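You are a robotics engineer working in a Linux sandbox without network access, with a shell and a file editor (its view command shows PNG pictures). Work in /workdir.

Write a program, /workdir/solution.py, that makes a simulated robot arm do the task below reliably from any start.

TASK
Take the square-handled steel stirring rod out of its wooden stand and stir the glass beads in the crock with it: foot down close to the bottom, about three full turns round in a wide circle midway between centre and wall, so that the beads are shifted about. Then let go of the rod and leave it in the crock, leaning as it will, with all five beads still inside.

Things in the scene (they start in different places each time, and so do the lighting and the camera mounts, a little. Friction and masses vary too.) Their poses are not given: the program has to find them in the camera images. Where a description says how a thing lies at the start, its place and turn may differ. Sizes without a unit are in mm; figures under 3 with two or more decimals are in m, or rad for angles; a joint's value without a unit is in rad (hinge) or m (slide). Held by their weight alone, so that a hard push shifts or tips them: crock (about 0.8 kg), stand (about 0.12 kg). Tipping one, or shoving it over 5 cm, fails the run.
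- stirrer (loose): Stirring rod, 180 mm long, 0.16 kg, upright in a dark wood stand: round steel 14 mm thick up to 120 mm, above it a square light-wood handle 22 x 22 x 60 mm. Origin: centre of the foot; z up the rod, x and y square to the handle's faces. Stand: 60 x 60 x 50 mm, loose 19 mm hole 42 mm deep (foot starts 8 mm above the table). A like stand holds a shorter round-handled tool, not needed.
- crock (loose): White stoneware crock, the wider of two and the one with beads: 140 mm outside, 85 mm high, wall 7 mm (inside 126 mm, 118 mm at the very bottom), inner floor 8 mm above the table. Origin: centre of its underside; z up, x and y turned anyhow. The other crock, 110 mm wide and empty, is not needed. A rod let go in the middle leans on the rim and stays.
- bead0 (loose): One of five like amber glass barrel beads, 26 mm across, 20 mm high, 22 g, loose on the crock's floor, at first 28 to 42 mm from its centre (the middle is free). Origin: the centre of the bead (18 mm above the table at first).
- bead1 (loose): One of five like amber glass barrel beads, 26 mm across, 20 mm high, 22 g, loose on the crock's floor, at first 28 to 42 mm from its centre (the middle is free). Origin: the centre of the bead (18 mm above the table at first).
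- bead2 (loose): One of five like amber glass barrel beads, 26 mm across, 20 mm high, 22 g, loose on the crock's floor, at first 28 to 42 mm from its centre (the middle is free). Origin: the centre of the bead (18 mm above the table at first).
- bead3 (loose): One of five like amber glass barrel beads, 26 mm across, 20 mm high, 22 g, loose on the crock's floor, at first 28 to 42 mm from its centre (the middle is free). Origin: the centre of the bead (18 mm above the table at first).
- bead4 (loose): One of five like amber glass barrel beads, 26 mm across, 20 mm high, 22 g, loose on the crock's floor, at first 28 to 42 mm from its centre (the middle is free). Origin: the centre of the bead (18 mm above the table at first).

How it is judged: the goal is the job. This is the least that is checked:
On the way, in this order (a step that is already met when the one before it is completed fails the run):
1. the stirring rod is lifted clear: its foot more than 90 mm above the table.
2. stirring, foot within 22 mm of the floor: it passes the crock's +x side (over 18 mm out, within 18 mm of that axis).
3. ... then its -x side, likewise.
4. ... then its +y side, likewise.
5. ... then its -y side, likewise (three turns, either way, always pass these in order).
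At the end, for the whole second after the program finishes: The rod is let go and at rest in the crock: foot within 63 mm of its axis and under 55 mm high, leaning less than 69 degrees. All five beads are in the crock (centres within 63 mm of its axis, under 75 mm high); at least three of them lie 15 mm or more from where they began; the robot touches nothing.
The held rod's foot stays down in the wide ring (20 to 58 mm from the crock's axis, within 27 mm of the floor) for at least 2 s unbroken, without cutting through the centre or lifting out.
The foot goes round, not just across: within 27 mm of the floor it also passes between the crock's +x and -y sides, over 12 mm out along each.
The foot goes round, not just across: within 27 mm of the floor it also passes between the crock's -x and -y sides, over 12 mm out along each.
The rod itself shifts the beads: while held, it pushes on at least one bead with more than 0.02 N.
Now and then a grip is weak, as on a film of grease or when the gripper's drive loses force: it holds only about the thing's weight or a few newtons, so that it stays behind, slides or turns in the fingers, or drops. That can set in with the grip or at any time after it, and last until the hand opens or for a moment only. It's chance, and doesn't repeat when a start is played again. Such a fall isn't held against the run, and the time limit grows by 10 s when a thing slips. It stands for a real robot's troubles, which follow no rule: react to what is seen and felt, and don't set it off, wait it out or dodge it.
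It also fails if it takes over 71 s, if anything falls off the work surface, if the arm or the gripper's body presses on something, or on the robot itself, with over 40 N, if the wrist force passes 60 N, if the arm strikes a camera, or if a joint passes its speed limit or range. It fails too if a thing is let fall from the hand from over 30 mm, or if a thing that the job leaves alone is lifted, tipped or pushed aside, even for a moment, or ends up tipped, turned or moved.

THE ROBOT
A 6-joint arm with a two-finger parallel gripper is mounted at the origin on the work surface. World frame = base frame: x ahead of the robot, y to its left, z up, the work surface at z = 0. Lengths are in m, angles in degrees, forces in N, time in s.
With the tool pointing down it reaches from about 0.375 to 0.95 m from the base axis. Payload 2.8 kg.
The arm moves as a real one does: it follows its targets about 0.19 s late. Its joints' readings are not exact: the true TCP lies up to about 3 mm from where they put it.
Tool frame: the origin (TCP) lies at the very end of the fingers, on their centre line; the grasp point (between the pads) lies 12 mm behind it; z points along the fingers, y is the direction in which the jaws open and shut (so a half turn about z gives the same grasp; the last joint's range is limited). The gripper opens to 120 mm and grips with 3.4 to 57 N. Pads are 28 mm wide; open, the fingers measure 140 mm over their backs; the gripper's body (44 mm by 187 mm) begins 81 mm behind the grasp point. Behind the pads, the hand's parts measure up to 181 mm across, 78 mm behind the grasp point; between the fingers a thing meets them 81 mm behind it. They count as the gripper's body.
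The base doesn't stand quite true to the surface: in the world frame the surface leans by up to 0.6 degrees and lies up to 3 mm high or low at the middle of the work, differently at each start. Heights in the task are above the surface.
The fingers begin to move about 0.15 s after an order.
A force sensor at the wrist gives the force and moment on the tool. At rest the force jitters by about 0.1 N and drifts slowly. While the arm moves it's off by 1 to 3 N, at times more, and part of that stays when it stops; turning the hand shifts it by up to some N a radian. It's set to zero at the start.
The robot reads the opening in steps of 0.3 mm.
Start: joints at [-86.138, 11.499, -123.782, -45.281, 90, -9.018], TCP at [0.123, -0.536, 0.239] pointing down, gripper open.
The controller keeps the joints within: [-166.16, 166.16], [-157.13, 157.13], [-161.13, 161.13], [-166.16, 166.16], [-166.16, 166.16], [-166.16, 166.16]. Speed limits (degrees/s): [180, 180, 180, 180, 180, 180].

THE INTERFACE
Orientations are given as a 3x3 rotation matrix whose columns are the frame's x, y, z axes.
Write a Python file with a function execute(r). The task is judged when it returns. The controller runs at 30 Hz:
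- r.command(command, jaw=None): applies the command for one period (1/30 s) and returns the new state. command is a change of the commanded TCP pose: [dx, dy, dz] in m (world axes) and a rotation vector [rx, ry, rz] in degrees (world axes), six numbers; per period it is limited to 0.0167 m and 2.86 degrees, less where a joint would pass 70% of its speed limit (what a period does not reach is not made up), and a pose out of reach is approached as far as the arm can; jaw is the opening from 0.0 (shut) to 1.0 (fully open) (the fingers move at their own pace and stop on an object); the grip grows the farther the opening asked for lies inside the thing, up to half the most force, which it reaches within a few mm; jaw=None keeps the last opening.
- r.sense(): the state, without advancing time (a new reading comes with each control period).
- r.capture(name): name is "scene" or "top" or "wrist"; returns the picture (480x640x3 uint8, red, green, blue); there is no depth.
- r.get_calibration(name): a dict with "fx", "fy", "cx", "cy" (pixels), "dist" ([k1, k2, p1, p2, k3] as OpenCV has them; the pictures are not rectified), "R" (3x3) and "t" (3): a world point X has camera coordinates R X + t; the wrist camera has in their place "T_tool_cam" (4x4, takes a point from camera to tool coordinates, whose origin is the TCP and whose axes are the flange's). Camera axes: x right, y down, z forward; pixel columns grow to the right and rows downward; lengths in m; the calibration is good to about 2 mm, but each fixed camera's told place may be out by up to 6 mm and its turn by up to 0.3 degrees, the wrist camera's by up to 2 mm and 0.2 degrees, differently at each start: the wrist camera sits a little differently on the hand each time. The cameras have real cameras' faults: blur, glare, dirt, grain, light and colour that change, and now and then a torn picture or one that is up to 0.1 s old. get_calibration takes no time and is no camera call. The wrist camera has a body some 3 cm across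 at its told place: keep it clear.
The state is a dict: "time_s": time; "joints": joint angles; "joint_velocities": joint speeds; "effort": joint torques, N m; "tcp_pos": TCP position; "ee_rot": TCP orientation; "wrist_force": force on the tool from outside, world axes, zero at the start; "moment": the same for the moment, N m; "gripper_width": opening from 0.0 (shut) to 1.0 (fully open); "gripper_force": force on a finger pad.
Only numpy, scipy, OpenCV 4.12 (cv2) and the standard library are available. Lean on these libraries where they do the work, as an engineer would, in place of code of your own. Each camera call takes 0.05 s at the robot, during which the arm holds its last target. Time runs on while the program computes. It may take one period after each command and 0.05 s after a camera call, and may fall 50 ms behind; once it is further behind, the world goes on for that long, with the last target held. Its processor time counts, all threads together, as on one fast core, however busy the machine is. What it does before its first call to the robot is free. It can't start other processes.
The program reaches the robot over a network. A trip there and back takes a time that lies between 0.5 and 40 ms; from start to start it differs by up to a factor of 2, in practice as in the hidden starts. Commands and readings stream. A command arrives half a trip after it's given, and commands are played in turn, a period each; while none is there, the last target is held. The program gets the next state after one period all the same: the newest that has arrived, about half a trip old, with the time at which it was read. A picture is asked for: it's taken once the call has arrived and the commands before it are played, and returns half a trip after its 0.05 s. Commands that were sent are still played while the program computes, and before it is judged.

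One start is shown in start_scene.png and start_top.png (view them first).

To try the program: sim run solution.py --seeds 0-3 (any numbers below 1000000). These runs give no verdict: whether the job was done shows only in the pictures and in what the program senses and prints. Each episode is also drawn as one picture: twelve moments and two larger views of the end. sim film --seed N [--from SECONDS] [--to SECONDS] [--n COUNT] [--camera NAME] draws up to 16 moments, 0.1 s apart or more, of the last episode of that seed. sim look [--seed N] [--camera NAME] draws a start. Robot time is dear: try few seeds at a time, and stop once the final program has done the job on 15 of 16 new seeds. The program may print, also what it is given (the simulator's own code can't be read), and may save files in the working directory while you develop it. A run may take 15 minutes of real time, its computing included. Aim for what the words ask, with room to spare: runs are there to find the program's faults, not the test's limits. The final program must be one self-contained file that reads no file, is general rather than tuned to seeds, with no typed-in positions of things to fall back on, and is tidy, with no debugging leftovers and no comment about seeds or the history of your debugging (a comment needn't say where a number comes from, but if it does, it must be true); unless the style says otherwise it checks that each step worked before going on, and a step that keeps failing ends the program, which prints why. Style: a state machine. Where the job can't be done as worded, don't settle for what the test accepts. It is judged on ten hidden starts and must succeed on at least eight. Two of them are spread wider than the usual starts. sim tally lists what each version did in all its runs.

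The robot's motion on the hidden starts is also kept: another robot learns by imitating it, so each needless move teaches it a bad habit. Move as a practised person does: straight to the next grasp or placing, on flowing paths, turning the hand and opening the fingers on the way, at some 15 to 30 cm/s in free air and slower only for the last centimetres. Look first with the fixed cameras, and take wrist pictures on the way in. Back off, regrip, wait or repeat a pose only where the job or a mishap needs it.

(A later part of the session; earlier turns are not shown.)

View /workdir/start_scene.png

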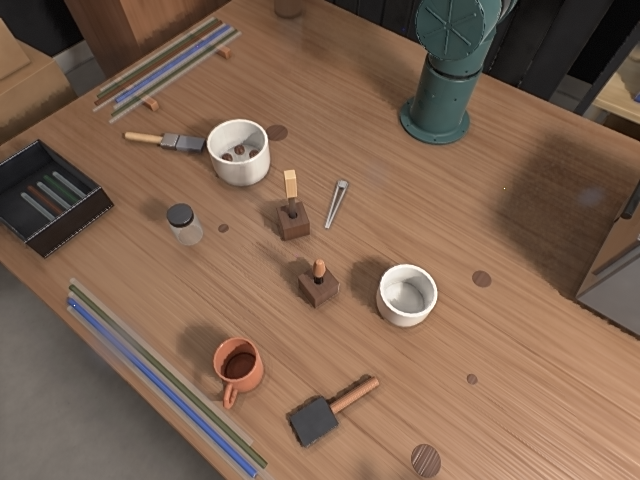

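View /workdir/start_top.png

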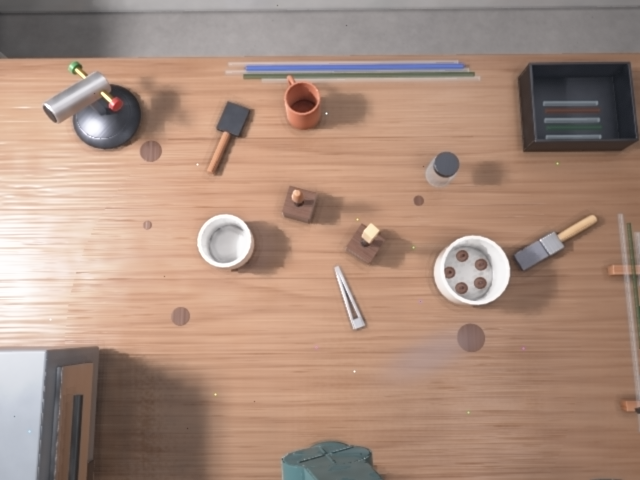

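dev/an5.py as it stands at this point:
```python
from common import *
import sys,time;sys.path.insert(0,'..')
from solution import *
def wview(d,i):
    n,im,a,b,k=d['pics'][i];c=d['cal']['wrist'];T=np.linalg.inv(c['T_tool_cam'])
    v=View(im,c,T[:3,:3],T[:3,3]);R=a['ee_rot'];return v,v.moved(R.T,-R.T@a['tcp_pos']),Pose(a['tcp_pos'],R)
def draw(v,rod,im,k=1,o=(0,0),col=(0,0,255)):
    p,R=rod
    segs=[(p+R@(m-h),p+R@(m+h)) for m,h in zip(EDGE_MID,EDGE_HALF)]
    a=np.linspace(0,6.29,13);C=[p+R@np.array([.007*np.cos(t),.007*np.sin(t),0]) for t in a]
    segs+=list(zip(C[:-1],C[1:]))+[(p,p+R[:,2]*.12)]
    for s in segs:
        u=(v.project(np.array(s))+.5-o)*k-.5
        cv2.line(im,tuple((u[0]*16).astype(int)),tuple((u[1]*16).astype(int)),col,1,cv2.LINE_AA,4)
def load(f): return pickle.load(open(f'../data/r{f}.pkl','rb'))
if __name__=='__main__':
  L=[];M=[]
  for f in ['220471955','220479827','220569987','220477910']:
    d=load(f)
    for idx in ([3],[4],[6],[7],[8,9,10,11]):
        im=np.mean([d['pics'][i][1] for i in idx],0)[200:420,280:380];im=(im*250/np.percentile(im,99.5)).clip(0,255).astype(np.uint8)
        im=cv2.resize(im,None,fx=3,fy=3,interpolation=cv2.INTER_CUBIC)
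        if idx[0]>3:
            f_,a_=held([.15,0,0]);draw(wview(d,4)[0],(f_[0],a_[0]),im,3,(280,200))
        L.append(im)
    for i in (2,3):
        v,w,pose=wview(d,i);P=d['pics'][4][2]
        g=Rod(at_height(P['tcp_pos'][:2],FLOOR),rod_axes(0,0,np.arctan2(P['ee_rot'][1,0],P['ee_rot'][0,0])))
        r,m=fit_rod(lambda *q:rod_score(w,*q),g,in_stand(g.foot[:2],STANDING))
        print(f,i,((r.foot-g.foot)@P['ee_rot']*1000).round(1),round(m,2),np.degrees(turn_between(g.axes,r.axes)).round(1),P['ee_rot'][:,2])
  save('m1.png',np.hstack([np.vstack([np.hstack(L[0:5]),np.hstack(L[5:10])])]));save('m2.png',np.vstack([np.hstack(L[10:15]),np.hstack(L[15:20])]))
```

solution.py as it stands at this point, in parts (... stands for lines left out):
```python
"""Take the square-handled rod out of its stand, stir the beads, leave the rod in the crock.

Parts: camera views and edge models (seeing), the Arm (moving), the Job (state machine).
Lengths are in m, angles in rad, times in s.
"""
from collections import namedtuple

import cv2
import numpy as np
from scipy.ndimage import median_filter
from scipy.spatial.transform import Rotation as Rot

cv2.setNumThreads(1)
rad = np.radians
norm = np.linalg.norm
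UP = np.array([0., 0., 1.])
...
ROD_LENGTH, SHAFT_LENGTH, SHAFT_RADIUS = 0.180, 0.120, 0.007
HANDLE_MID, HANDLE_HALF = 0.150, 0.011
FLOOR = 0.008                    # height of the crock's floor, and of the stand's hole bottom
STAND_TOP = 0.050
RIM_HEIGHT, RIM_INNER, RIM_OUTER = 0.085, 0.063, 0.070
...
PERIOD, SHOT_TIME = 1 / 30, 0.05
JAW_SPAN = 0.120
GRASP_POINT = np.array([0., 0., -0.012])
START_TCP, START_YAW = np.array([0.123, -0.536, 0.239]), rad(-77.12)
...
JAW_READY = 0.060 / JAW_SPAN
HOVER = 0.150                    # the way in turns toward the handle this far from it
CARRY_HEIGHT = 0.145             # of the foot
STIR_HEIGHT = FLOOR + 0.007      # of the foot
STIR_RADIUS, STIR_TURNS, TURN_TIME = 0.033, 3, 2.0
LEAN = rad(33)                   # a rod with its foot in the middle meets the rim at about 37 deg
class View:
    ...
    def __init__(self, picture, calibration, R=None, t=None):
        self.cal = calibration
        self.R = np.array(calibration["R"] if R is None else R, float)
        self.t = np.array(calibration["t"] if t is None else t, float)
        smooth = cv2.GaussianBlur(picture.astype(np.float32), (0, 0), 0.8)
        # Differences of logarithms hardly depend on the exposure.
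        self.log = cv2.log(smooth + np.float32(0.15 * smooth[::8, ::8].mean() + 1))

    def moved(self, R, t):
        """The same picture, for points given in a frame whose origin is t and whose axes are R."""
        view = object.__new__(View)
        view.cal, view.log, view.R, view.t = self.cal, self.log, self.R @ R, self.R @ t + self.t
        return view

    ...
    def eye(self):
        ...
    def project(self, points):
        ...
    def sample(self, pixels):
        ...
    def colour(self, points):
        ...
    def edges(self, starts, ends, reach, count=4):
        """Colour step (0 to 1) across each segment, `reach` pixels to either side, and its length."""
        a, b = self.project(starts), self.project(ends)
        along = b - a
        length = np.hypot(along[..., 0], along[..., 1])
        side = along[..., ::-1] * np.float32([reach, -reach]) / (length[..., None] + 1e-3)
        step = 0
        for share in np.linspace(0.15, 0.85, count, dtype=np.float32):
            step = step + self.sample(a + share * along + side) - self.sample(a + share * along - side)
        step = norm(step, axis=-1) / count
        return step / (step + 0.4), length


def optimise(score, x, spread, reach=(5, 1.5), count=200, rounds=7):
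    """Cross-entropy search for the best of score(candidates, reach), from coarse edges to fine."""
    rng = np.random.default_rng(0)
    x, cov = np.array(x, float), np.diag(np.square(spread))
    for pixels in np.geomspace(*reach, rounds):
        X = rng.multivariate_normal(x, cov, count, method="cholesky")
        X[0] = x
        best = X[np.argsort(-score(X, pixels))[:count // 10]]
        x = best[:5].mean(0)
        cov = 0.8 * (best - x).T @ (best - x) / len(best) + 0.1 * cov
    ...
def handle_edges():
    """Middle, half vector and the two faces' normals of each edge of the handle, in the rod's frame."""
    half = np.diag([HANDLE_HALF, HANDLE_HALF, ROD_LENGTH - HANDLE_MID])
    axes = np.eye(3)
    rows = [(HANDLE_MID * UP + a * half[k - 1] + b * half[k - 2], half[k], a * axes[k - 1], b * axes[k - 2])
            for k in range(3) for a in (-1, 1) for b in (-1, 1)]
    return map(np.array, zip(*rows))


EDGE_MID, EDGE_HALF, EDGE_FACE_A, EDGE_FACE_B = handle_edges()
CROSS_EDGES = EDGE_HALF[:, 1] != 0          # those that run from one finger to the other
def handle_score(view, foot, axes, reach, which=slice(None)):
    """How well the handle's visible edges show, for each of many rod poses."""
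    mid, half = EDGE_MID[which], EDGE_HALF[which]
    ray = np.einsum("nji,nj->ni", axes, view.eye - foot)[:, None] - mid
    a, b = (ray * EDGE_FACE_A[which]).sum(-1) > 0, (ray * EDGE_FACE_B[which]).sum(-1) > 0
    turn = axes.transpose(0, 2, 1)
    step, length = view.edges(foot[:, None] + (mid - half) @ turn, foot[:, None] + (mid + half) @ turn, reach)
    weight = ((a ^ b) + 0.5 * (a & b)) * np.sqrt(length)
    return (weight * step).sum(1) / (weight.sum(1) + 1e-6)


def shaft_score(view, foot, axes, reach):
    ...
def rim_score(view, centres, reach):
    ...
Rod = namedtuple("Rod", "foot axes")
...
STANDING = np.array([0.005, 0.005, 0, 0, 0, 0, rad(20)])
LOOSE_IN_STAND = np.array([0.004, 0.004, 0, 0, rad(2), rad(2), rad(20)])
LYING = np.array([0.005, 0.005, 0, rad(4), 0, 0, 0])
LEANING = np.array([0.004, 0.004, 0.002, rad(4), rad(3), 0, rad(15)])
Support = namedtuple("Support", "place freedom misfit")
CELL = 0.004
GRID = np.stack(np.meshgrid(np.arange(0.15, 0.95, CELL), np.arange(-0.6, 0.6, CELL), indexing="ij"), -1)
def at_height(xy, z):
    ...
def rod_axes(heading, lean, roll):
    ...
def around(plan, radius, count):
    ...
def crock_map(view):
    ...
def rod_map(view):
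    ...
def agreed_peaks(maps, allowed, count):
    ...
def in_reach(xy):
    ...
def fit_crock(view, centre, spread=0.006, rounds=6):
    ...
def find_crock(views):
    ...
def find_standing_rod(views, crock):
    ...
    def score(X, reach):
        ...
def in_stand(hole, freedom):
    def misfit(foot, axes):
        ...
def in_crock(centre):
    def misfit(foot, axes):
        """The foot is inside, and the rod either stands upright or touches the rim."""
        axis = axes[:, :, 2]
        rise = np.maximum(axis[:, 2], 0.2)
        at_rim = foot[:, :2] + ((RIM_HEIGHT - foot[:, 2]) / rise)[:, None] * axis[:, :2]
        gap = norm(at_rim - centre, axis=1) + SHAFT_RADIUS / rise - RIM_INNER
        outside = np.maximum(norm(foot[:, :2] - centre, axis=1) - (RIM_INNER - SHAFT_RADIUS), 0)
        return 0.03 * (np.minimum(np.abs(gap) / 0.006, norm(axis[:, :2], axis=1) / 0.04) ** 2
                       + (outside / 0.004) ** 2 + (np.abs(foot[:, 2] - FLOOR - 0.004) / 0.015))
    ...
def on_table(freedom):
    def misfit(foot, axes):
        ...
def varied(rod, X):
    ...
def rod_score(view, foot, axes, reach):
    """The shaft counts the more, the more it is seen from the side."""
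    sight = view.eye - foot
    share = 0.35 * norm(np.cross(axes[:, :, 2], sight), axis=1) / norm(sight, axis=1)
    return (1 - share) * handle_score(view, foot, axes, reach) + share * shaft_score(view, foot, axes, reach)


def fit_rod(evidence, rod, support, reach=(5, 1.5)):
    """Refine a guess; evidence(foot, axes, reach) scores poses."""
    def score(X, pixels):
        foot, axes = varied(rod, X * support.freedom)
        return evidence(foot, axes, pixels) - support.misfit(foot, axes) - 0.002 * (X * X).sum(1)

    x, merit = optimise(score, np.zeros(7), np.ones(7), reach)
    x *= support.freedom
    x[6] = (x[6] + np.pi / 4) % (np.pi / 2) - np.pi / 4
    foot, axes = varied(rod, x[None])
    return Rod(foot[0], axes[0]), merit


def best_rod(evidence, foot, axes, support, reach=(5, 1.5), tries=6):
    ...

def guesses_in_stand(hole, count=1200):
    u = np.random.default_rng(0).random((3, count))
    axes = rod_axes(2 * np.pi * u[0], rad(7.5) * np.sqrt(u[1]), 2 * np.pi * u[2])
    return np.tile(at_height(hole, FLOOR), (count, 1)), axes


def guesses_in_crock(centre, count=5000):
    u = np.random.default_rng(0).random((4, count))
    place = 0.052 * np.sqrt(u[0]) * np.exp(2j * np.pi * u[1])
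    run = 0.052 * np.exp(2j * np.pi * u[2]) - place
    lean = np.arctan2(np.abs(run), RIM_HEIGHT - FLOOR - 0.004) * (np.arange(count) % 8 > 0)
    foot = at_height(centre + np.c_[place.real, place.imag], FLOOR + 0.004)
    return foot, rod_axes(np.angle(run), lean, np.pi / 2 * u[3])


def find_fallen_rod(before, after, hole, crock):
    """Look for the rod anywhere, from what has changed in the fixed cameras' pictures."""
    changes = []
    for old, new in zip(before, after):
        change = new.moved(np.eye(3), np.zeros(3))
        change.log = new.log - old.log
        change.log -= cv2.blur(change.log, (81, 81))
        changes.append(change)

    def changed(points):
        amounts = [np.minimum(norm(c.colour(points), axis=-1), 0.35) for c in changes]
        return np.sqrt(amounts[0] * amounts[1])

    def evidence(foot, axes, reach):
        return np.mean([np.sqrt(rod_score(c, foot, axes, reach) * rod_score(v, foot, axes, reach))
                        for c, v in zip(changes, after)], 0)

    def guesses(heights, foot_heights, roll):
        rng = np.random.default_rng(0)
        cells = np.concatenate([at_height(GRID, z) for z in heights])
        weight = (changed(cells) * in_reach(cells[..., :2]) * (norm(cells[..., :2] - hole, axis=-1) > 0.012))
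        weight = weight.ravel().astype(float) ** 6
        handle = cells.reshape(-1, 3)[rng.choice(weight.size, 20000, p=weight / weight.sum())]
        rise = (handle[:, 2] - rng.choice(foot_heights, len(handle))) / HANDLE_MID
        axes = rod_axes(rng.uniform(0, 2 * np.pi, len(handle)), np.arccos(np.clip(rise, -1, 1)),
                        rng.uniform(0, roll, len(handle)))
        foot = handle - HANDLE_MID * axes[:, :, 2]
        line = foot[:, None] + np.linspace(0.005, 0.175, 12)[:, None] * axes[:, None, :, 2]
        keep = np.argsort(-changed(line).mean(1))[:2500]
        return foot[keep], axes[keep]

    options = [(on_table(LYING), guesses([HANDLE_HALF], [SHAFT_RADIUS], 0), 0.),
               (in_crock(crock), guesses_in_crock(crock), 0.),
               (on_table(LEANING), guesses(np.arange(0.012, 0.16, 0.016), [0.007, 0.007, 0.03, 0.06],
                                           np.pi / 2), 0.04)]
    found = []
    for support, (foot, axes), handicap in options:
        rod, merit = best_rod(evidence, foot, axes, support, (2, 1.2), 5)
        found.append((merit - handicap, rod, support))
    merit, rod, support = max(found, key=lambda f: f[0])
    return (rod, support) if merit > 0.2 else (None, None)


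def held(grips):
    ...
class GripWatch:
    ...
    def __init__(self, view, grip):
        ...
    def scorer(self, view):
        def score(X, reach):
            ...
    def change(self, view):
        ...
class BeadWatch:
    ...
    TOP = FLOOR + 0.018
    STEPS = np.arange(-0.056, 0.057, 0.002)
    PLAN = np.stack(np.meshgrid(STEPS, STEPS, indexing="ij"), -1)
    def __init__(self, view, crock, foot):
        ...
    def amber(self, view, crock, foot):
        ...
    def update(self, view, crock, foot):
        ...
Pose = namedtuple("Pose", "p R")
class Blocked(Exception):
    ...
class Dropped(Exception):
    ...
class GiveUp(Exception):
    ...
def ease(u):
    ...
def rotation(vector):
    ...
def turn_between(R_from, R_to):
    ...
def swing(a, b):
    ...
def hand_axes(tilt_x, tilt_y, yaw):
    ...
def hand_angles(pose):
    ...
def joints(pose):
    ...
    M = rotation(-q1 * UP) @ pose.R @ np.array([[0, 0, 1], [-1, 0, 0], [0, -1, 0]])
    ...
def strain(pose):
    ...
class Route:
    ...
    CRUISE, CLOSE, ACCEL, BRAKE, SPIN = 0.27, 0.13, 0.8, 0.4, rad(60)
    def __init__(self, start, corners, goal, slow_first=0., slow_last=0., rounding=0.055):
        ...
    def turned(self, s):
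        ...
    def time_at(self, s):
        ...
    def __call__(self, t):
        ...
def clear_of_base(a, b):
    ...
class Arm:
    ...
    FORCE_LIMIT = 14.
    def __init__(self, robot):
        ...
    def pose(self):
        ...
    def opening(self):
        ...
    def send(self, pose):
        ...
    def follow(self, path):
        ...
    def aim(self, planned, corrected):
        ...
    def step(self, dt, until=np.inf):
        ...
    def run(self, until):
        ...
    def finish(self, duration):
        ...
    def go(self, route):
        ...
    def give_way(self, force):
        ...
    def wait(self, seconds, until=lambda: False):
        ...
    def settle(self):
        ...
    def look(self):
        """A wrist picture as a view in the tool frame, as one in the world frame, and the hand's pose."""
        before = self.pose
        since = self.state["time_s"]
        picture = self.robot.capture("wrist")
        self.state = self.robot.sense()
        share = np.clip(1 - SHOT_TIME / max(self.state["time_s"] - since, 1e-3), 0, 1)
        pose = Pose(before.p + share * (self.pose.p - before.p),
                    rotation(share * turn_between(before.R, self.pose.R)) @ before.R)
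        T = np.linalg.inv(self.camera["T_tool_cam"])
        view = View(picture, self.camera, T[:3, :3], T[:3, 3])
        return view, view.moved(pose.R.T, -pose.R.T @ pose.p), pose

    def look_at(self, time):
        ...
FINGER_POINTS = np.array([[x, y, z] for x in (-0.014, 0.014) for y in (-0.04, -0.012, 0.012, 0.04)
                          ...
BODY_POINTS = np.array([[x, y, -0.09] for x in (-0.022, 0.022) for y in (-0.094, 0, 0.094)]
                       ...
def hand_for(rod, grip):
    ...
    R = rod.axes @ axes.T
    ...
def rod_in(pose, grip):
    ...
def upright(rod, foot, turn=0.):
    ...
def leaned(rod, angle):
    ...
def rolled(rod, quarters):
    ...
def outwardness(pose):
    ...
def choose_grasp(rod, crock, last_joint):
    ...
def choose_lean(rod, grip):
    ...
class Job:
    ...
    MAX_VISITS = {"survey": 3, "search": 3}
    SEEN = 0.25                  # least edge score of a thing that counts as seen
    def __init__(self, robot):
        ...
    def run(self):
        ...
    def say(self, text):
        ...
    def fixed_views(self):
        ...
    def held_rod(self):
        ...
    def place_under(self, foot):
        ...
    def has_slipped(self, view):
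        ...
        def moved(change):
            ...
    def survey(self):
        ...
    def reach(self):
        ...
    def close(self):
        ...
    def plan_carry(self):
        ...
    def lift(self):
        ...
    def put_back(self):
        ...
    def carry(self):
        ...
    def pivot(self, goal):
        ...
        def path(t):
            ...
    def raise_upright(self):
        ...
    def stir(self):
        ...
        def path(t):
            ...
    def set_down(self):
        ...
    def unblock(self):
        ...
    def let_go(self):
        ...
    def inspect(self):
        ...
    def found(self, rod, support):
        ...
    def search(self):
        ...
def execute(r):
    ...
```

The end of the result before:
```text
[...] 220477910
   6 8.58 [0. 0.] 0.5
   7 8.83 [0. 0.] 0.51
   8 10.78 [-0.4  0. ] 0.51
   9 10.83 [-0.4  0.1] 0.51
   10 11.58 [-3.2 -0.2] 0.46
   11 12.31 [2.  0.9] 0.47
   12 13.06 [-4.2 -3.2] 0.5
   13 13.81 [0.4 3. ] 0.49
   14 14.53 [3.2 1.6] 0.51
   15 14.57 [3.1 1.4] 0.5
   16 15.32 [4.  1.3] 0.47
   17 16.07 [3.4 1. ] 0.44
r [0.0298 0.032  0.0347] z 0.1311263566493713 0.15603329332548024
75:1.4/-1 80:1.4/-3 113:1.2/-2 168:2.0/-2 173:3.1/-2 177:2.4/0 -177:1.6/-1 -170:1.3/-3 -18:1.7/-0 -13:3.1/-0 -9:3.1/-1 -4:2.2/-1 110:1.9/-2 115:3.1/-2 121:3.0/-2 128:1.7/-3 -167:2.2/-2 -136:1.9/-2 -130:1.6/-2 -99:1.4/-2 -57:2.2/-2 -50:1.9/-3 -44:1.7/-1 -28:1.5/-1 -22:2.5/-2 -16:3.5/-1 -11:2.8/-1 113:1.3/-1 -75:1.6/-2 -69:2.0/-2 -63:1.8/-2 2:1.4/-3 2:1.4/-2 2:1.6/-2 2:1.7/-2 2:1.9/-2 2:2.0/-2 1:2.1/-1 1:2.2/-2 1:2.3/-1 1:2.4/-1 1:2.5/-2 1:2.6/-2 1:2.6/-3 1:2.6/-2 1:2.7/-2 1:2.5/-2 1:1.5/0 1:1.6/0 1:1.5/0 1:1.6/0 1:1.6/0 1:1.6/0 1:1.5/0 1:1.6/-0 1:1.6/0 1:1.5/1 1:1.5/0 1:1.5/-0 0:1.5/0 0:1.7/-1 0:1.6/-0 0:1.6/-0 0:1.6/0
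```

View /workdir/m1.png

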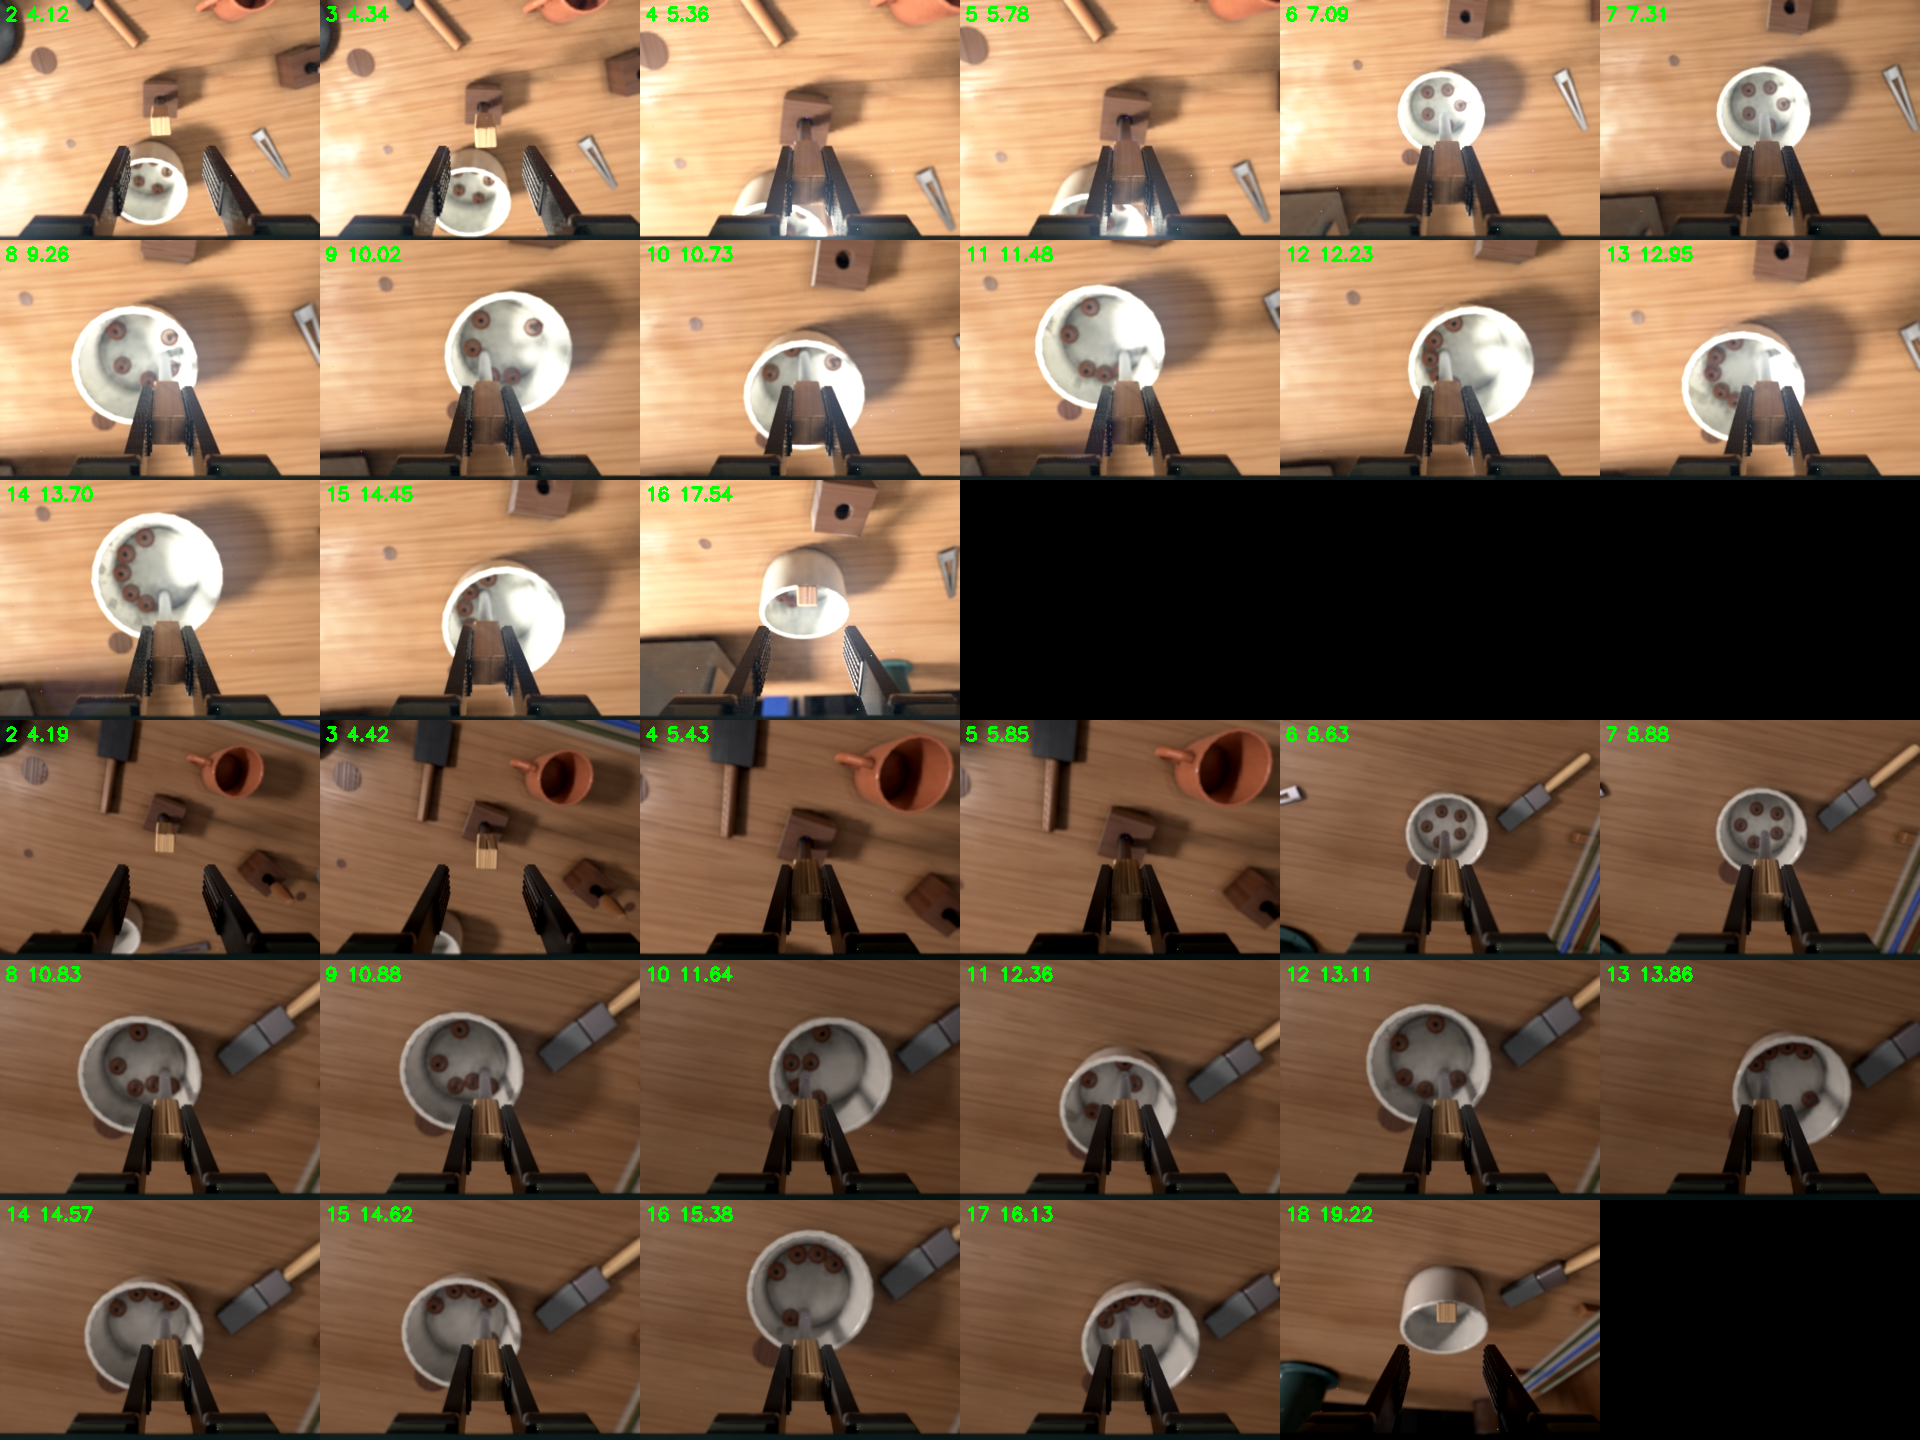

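```bash
cd /workdir; python3 - <<'E'
s=open('solution.py').read()
s=s.replace("half = np.diag([HANDLE_HALF, HANDLE_HALF, ROD_LENGTH - HANDLE_MID])\n","half = np.diag([HANDLE_HALF, HANDLE_HALF, ROD_LENGTH - HANDLE_MID]) - 0.0005 * np.eye(3)   # rounded edges\n")
s=s.replace("return step / (step + 0.4), length","return step / (step + 0.25), length")
s=s.replace('''        self.log = cv2.log(smooth + np.float32(0.15 * smooth[::8, ::8].mean() + 1))
''','''        self.log = cv2.log(smooth + np.float32(0.15 * smooth[::8, ::8].mean() + 1))
        self.wood = float(np.median(self.log[::8, ::8, 0] - self.log[::8, ::8, 2]))   # most of it is bench
''')
s=s.replace('''        view = object.__new__(View)
        view.cal, view.log, view.R, view.t = self.cal, self.log, self.R @ R, self.R @ t + self.t
''','''        view = copy(self)
        view.R, view.t = self.R @ R, self.R @ t + self.t
''').replace("from collections import namedtuple\n","from collections import namedtuple\nfrom copy import copy\n").replace("change = new.moved(np.eye(3), np.zeros(3))","change = copy(new)")
s=s.replace('''def fit_rod(evidence''','''def wood_share(view, foot, axes):
    """How much of the handle's place is wood-coloured, and not white like the crock or black like the fingers."""
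    inside = np.array([[x, y, z] for z in (0.128, 0.15, 0.174) for x, y in ((-.006, -.006), (-.006, .006),
                                                                            (.006, -.006), (.006, .006))])
    colour = view.colour(foot[:, None] + inside @ axes.transpose(0, 2, 1))
    return np.clip(((colour[..., 0] - colour[..., 2]) / view.wood - 0.25) / 0.3, 0, 1).mean(1)


def rod_evidence(view):
    def evidence(foot, axes, reach):
        return rod_score(view, foot, axes, reach) * (0.4 + 0.6 * wood_share(view, foot, axes) ** 2)
    return evidence


def fit_rod(evidence''')
open('solution.py','w').write(s)
E
cd dev; cat > an7.py <<'E'
from an5 import *
cases=[('220569987',[15,16,17,20,21,24,26,27,28,35],7),('219508752',[35,37,40],22),('219511494',[35,37,40],22),('219507626',[35,37,40],22),('220471955',[16],7),('220479827',[19],7),('220477910',[18],7)]
L=[]
for f,idx,k in cases:
    d=load(f);v,w,pose=wview(d,k);c0,_=fit_crock(w,pose.p[:2],.01,9)
    for i in idx:
        v,w,pose=wview(d,i);c,mc=fit_crock(w,c0)
        t=time.process_time()
        rod,m=best_rod(rod_evidence(w),*guesses_in_crock(c),in_crock(c),(7,1.5),8)
        print(f,i,round(mc,2),round(m,2),((rod.foot-[*c,0])*1000).round(0),((rod.foot+.15*rod.axes[:,2])*1000).round(0),np.degrees(np.arccos(rod.axes[2,2])).round(0),round(time.process_time()-t,2))
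        im=d['pics'][i][1].copy();draw(w,rod,im);u=w.project(np.array([[*c,.1]]))[0].astype(int);x=np.clip(u[0]-160,0,320);y=np.clip(u[1]-160,0,160);L.append(im[y:y+320,x:x+320])
save('m1.png',tile(L,6))
E
OMP_NUM_THREADS=1 python3 an7.py
```

View /workdir/m1.png

```text
220569987 15 0.51 0.48 [-33. -23.  11.] [528. 278. 107.] 50.0 0.21
220569987 16 0.47 0.43 [-11.  -0.  15.] [535. 291. 124.] 43.0 0.22
220569987 17 0.45 0.46 [-13.  -6.  15.] [535. 289. 120.] 45.0 0.21
220569987 20 0.48 0.32 [  8. -21.  12.] [458. 310. 117.] 46.0 0.22
220569987 21 0.49 0.36 [-42.   9.  11.] [488. 309. 131.] 37.0 0.22
220569987 24 0.5 0.49 [-20.  -9.  12.] [538. 287. 117.] 46.0 0.22
220569987 26 0.49 0.5 [-21. -12.  12.] [538. 286. 115.] 47.0 0.22
220569987 27 0.47 0.26 [-20.  45.  19.] [419. 271. 165.] 15.0 0.22
220569987 28 0.49 0.37 [-4. 29. 12.] [486. 307. 152.] 20.0 0.21
220569987 35 0.49 0.51 [-29.   6.  12.] [560. 247. 114.] 47.0 0.2
219508752 35 0.52 0.44 [14. -5. 11.] [368. 255. 122.] 42.0 0.23
219508752 37 0.5 0.47 [33. -4. 13.] [373. 256. 110.] 50.0 0.21
219508752 40 0.45 0.44 [24. -7. 11.] [372. 256. 117.] 45.0 0.21
219511494 35 0.65 0.46 [-42. -23.  12.] [ 355. -233.  160.] 7.0 0.22
219511494 37 0.68 0.38 [ -9. -39.  12.] [ 486. -171.  112.] 49.0 0.21
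219511494 40 0.68 0.39 [-36.   1.  11.] [ 345. -234.  156.] 16.0 0.21
219507626 35 0.55 0.57 [ 17. -18.  11.] [415. 292. 115.] 46.0 0.22
219507626 37 0.55 0.51 [ 17. -17.  11.] [415. 293. 115.] 46.0 0.23
219507626 40 0.55 0.51 [ 16. -16.  11.] [415. 293. 117.] 45.0 0.21
220471955 16 0.33 0.54 [-24.   6.  10.] [539. 245. 114.] 46.0 0.21
220479827 19 0.54 0.5 [-30.  -4.  12.] [ 496. -175.  112.] 48.0 0.21
220477910 18 0.59 0.56 [-26. -43.  12.] [ 456. -398.  146.] 26.0 0.21
```

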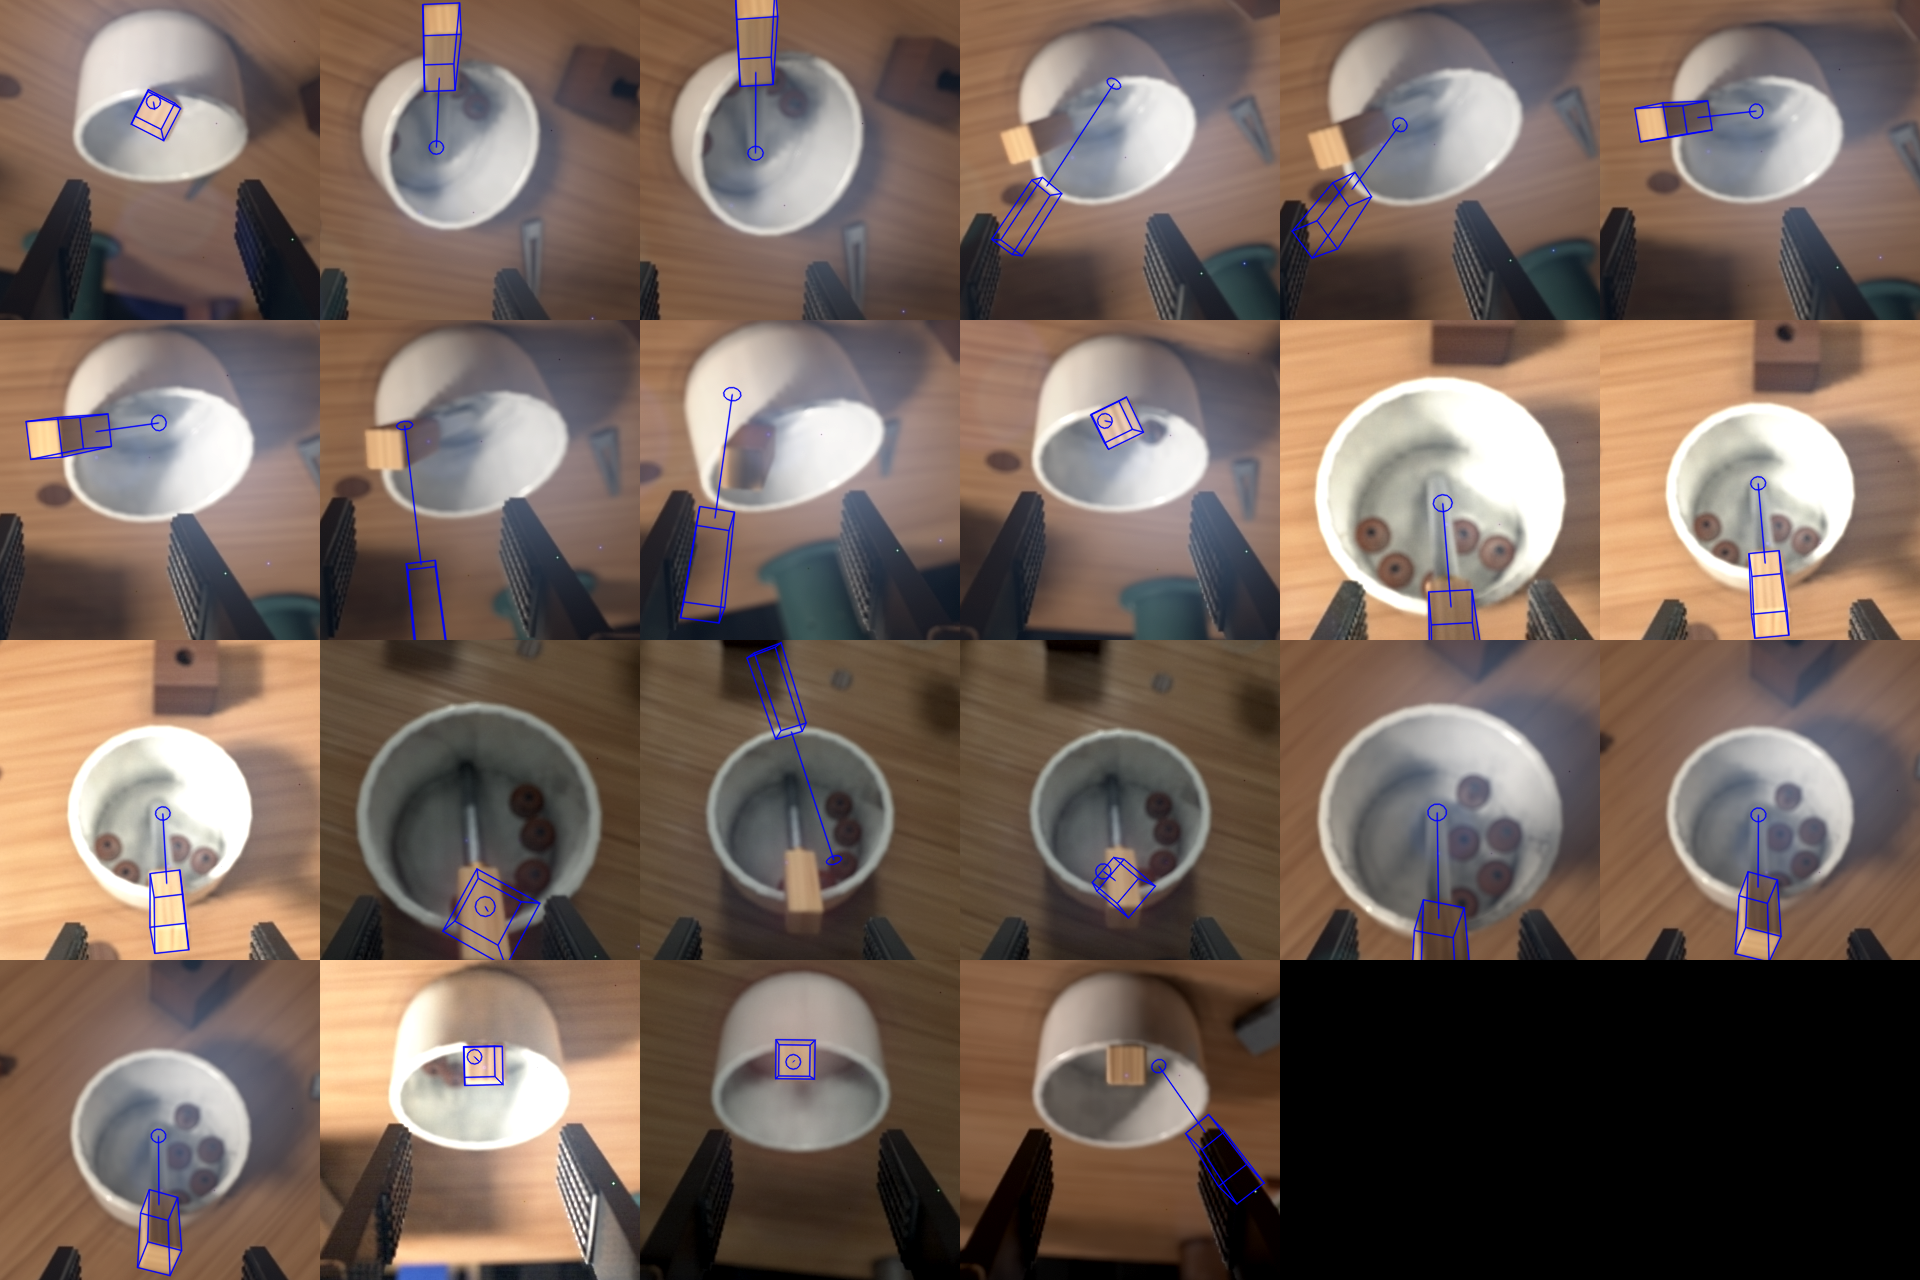

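```bash
cd /workdir; python3 - <<'E'
s=open('solution.py').read()
def rep(a,b,n=1):
    global s
    assert s.count(a)>=1,a
    s=s.replace(a,b)
rep('''        self.wood = float''','''        self.hidden = None       # pixels that the hand's own fingers cover
        self.wood = float''')
rep('''        step = norm(step, axis=-1) / count
        return step / (step + 0.25), length
''','''        step = norm(step, axis=-1) / count
        if self.hidden is not None:
            step[cv2.remap(self.hidden, a + along / 2, None, cv2.INTER_NEAREST, borderValue=1) > 0] = 0.04
        return step / (step + 0.25), length

    def hide_fingers(self, opening):
        """For a wrist view in the tool frame."""
        self.hidden = np.zeros(self.log.shape[:2], np.uint8)
        self.hidden[430:] = 1
        for side in (-1, 1):
            box = [[x, side * (opening / 2 + y), z] for x in (-0.017, 0.019) for y in (-0.004, 0.016)
                   for z in (0.003, -0.08)]
            cv2.fillConvexPoly(self.hidden, cv2.convexHull(self.project(np.array(box)).astype(np.int32)), 1)
''')
rep('''    return (weight * step).sum(1) / (weight.sum(1) + 1e-6)
''','''    # The mean of square roots prefers a pose with all its edges to one with a few strong ones.
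    return ((weight * np.sqrt(step)).sum(1) / (weight.sum(1) + 1e-6)) ** 2
''')
rep('''        gap = norm(at_rim - centre, axis=1) + SHAFT_RADIUS / rise - RIM_INNER
''','''        gap = norm(at_rim - centre, axis=1) + SHAFT_RADIUS / rise - RIM_INNER
        on_handle = (RIM_HEIGHT - foot[:, 2]) / rise > SHAFT_LENGTH - 0.025
        gap -= np.clip(gap, -0.008 / rise * on_handle, 0)
''')
rep('''    run = 0.052 * np.exp(2j * np.pi * u[2]) - place
''','''    run = np.exp(2j * np.pi * u[2])
    run = run * np.interp(np.abs(0.05 * run - place), [0, 0.05, 0.08, 0.1], [0.056, 0.054, 0.048, 0.044]) - place
''')
rep("def guesses_in_crock(centre, count=5000)","def guesses_in_crock(centre, count=12000)")
a=s.index('def rod_evidence(view)');b=s.index('def fit_rod(')
s=s[:a]+'''def rod_evidence(views):
    """A score for rod poses from several views; `reach` is for a wrist view and shrinks with distance."""
    def evidence(foot, axes, reach):
        total = 0
        for view in views:
            pixels = max(1.2, reach * min(1., 0.35 / norm(view.eye - foot[0])))
            total = total + np.sqrt(rod_score(view, foot, axes, pixels) * (0.5 + 0.5 * wood_share(view, foot, axes)))
        return (total / len(views)) ** 2
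    return evidence


def agreeing_on_crock(views, centre):
    """Those fixed views in which the crock's rim shows, shifted so that they see it at `centre`."""
    kept = []
    for view in views:
        x, merit = optimise(lambda X, reach: rim_score(view, at_height(X, RIM_HEIGHT), reach), centre,
                            [0.005, 0.005], (2.5, 1.2), 80, 5)
        if merit > 0.35:
            kept.append(view.moved(np.eye(3), at_height(x - centre, 0.)))
    return kept


'''+s[b:]
rep('''        view = View(picture, self.camera, T[:3, :3], T[:3, 3])
''','''        view = View(picture, self.camera, T[:3, :3], T[:3, 3])
        if not self.holding:
            view.hide_fingers(self.opening)
''')
open('solution.py','w').write(s)
E
cd dev; sed -i 's/v=View(im,c,T\[:3,:3\],T\[:3,3\]);R=/v=View(im,c,T[:3,:3],T[:3,3]);a["gripper_width"]>.3 and v.hide_fingers(a["gripper_width"]*.12);R=/' an5.py
cat > an7.py <<'E'
from an5 import *
cases=[('220569987',[[15],[16],[17],[20],[21],[24],[26],[27],[35],[18,19],[22,23],[20,19]],7),('219508752',[[37],[40],[40,39,38],[39,38]],22),('219511494',[[37],[40],[40,39,38],[39,38]],22),('219507626',[[37],[40],[40,39,38],[39,38]],22),('220471955',[[16]],7),('220479827',[[19]],7),('220477910',[[18]],7)]
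L=[]
for f,idx,k in cases:
    d=load(f);v,w,pose=wview(d,k);c0,_=fit_crock(w,pose.p[:2],.01,9)
    for ii in idx:
        V=[];c=c0
        for i in ii:
            n=d['pics'][i][0]
            if n=='wrist':
                v,w,pose=wview(d,i);c,mc=fit_crock(w,c0);V.append(w)
            else: V+=agreeing_on_crock([View(d['pics'][i][1],d['cal'][n])],c)
        t=time.process_time();w=V[0];i=ii[0]
        rod,m=best_rod(rod_evidence(V),*guesses_in_crock(c),in_crock(c),(6,1.5),10)
        print(f,ii,len(V),round(m,2),((rod.foot-[*c,0])*1000).round(0),((rod.foot+.15*rod.axes[:,2])*1000).round(0),np.degrees(np.arccos(rod.axes[2,2])).round(0),round(time.process_time()-t,2))
        im=d['pics'][i][1].copy()
        if w.hidden is not None: im[w.hidden>0,1]=90
        draw(w,rod,im);u=w.project(np.array([[*c,.1]]))[0].astype(int);h=160 if w.hidden is not None else 64;x=np.clip(u[0]-h,0,640-2*h);y=np.clip(u[1]-h,0,480-2*h);L.append(cv2.resize(im[y:y+2*h,x:x+2*h],(280,280)))
save('m1.png',tile(L,7))
E
OMP_NUM_THREADS=1 python3 an7.py
```

View /workdir/m1.png

```text
220569987 [15] 1 0.45 [-30. -17.  12.] [529. 279. 110.] 49.0 0.37
220569987 [16] 1 0.28 [ 2.  3. 12.] [528. 292. 133.] 36.0 0.33
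220569987 [17] 1 0.43 [-10.  -2.  13.] [535. 291. 123.] 43.0 0.35
220569987 [20] 1 0.24 [19. 17. 11.] [503. 305. 148.] 24.0 0.35
220569987 [21] 1 0.42 [-20. -20.  12.] [534. 287. 113.] 48.0 0.33
220569987 [24] 1 0.49 [-18. -15.  12.] [537. 287. 116.] 46.0 0.35
220569987 [26] 1 0.5 [-21. -15.  12.] [537. 286. 114.] 47.0 0.32
220569987 [27] 1 0.37 [-23. -13.  13.] [538. 286. 114.] 47.0 0.32
220569987 [35] 1 0.48 [-26.  -5.  12.] [561. 246. 115.] 47.0 0.33
220569987 [18, 19] 2 0.56 [-19. -19.  13.] [534. 289. 114.] 48.0 0.57
220569987 [22, 23] 2 0.55 [-14. -20.  12.] [535. 289. 116.] 46.0 0.57
220569987 [20, 19] 2 0.48 [-19. -18.  12.] [536. 287. 114.] 47.0 0.59
219508752 [37] 1 0.46 [24. -2. 13.] [372. 257. 118.] 45.0 0.33
219508752 [40] 1 0.43 [22. -2. 13.] [372. 257. 120.] 45.0 0.33
219508752 [40, 39, 38] 3 0.49 [23. -3. 12.] [372. 256. 118.] 45.0 0.82
219508752 [39, 38] 2 0.53 [23. -3. 12.] [379. 255. 118.] 45.0 0.59
219511494 [37] 1 0.49 [50. 22. 12.] [ 355. -234.  103.] 53.0 0.33
219511494 [40] 1 0.49 [50. 16. 12.] [ 354. -234.  105.] 52.0 0.33
219511494 [40, 39, 38] 3 0.49 [51. 26. 10.] [ 356. -235.   99.] 53.0 0.86
219511494 [39, 38] 2 0.46 [41. -7. 12.] [ 344. -239.  110.] 49.0 0.57
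219507626 [37] 1 0.48 [ 16. -16.  12.] [415. 293. 118.] 45.0 0.35
219507626 [40] 1 0.47 [ 16. -16.  12.] [415. 293. 118.] 45.0 0.33
219507626 [40, 39, 38] 3 0.5 [ 17. -17.  12.] [415. 293. 115.] 46.0 0.82
219507626 [39, 38] 2 0.54 [ 18. -17.  12.] [417. 296. 114.] 47.0 0.57
220471955 [16] 1 0.47 [-33.  12.  12.] [534. 245. 111.] 49.0 0.33
220479827 [19] 1 0.46 [-34. -17.  12.] [ 490. -179.  107.] 50.0 0.34
220477910 [18] 1 0.62 [-37. -14.  12.] [ 489. -325.  110.] 49.0 0.33
```

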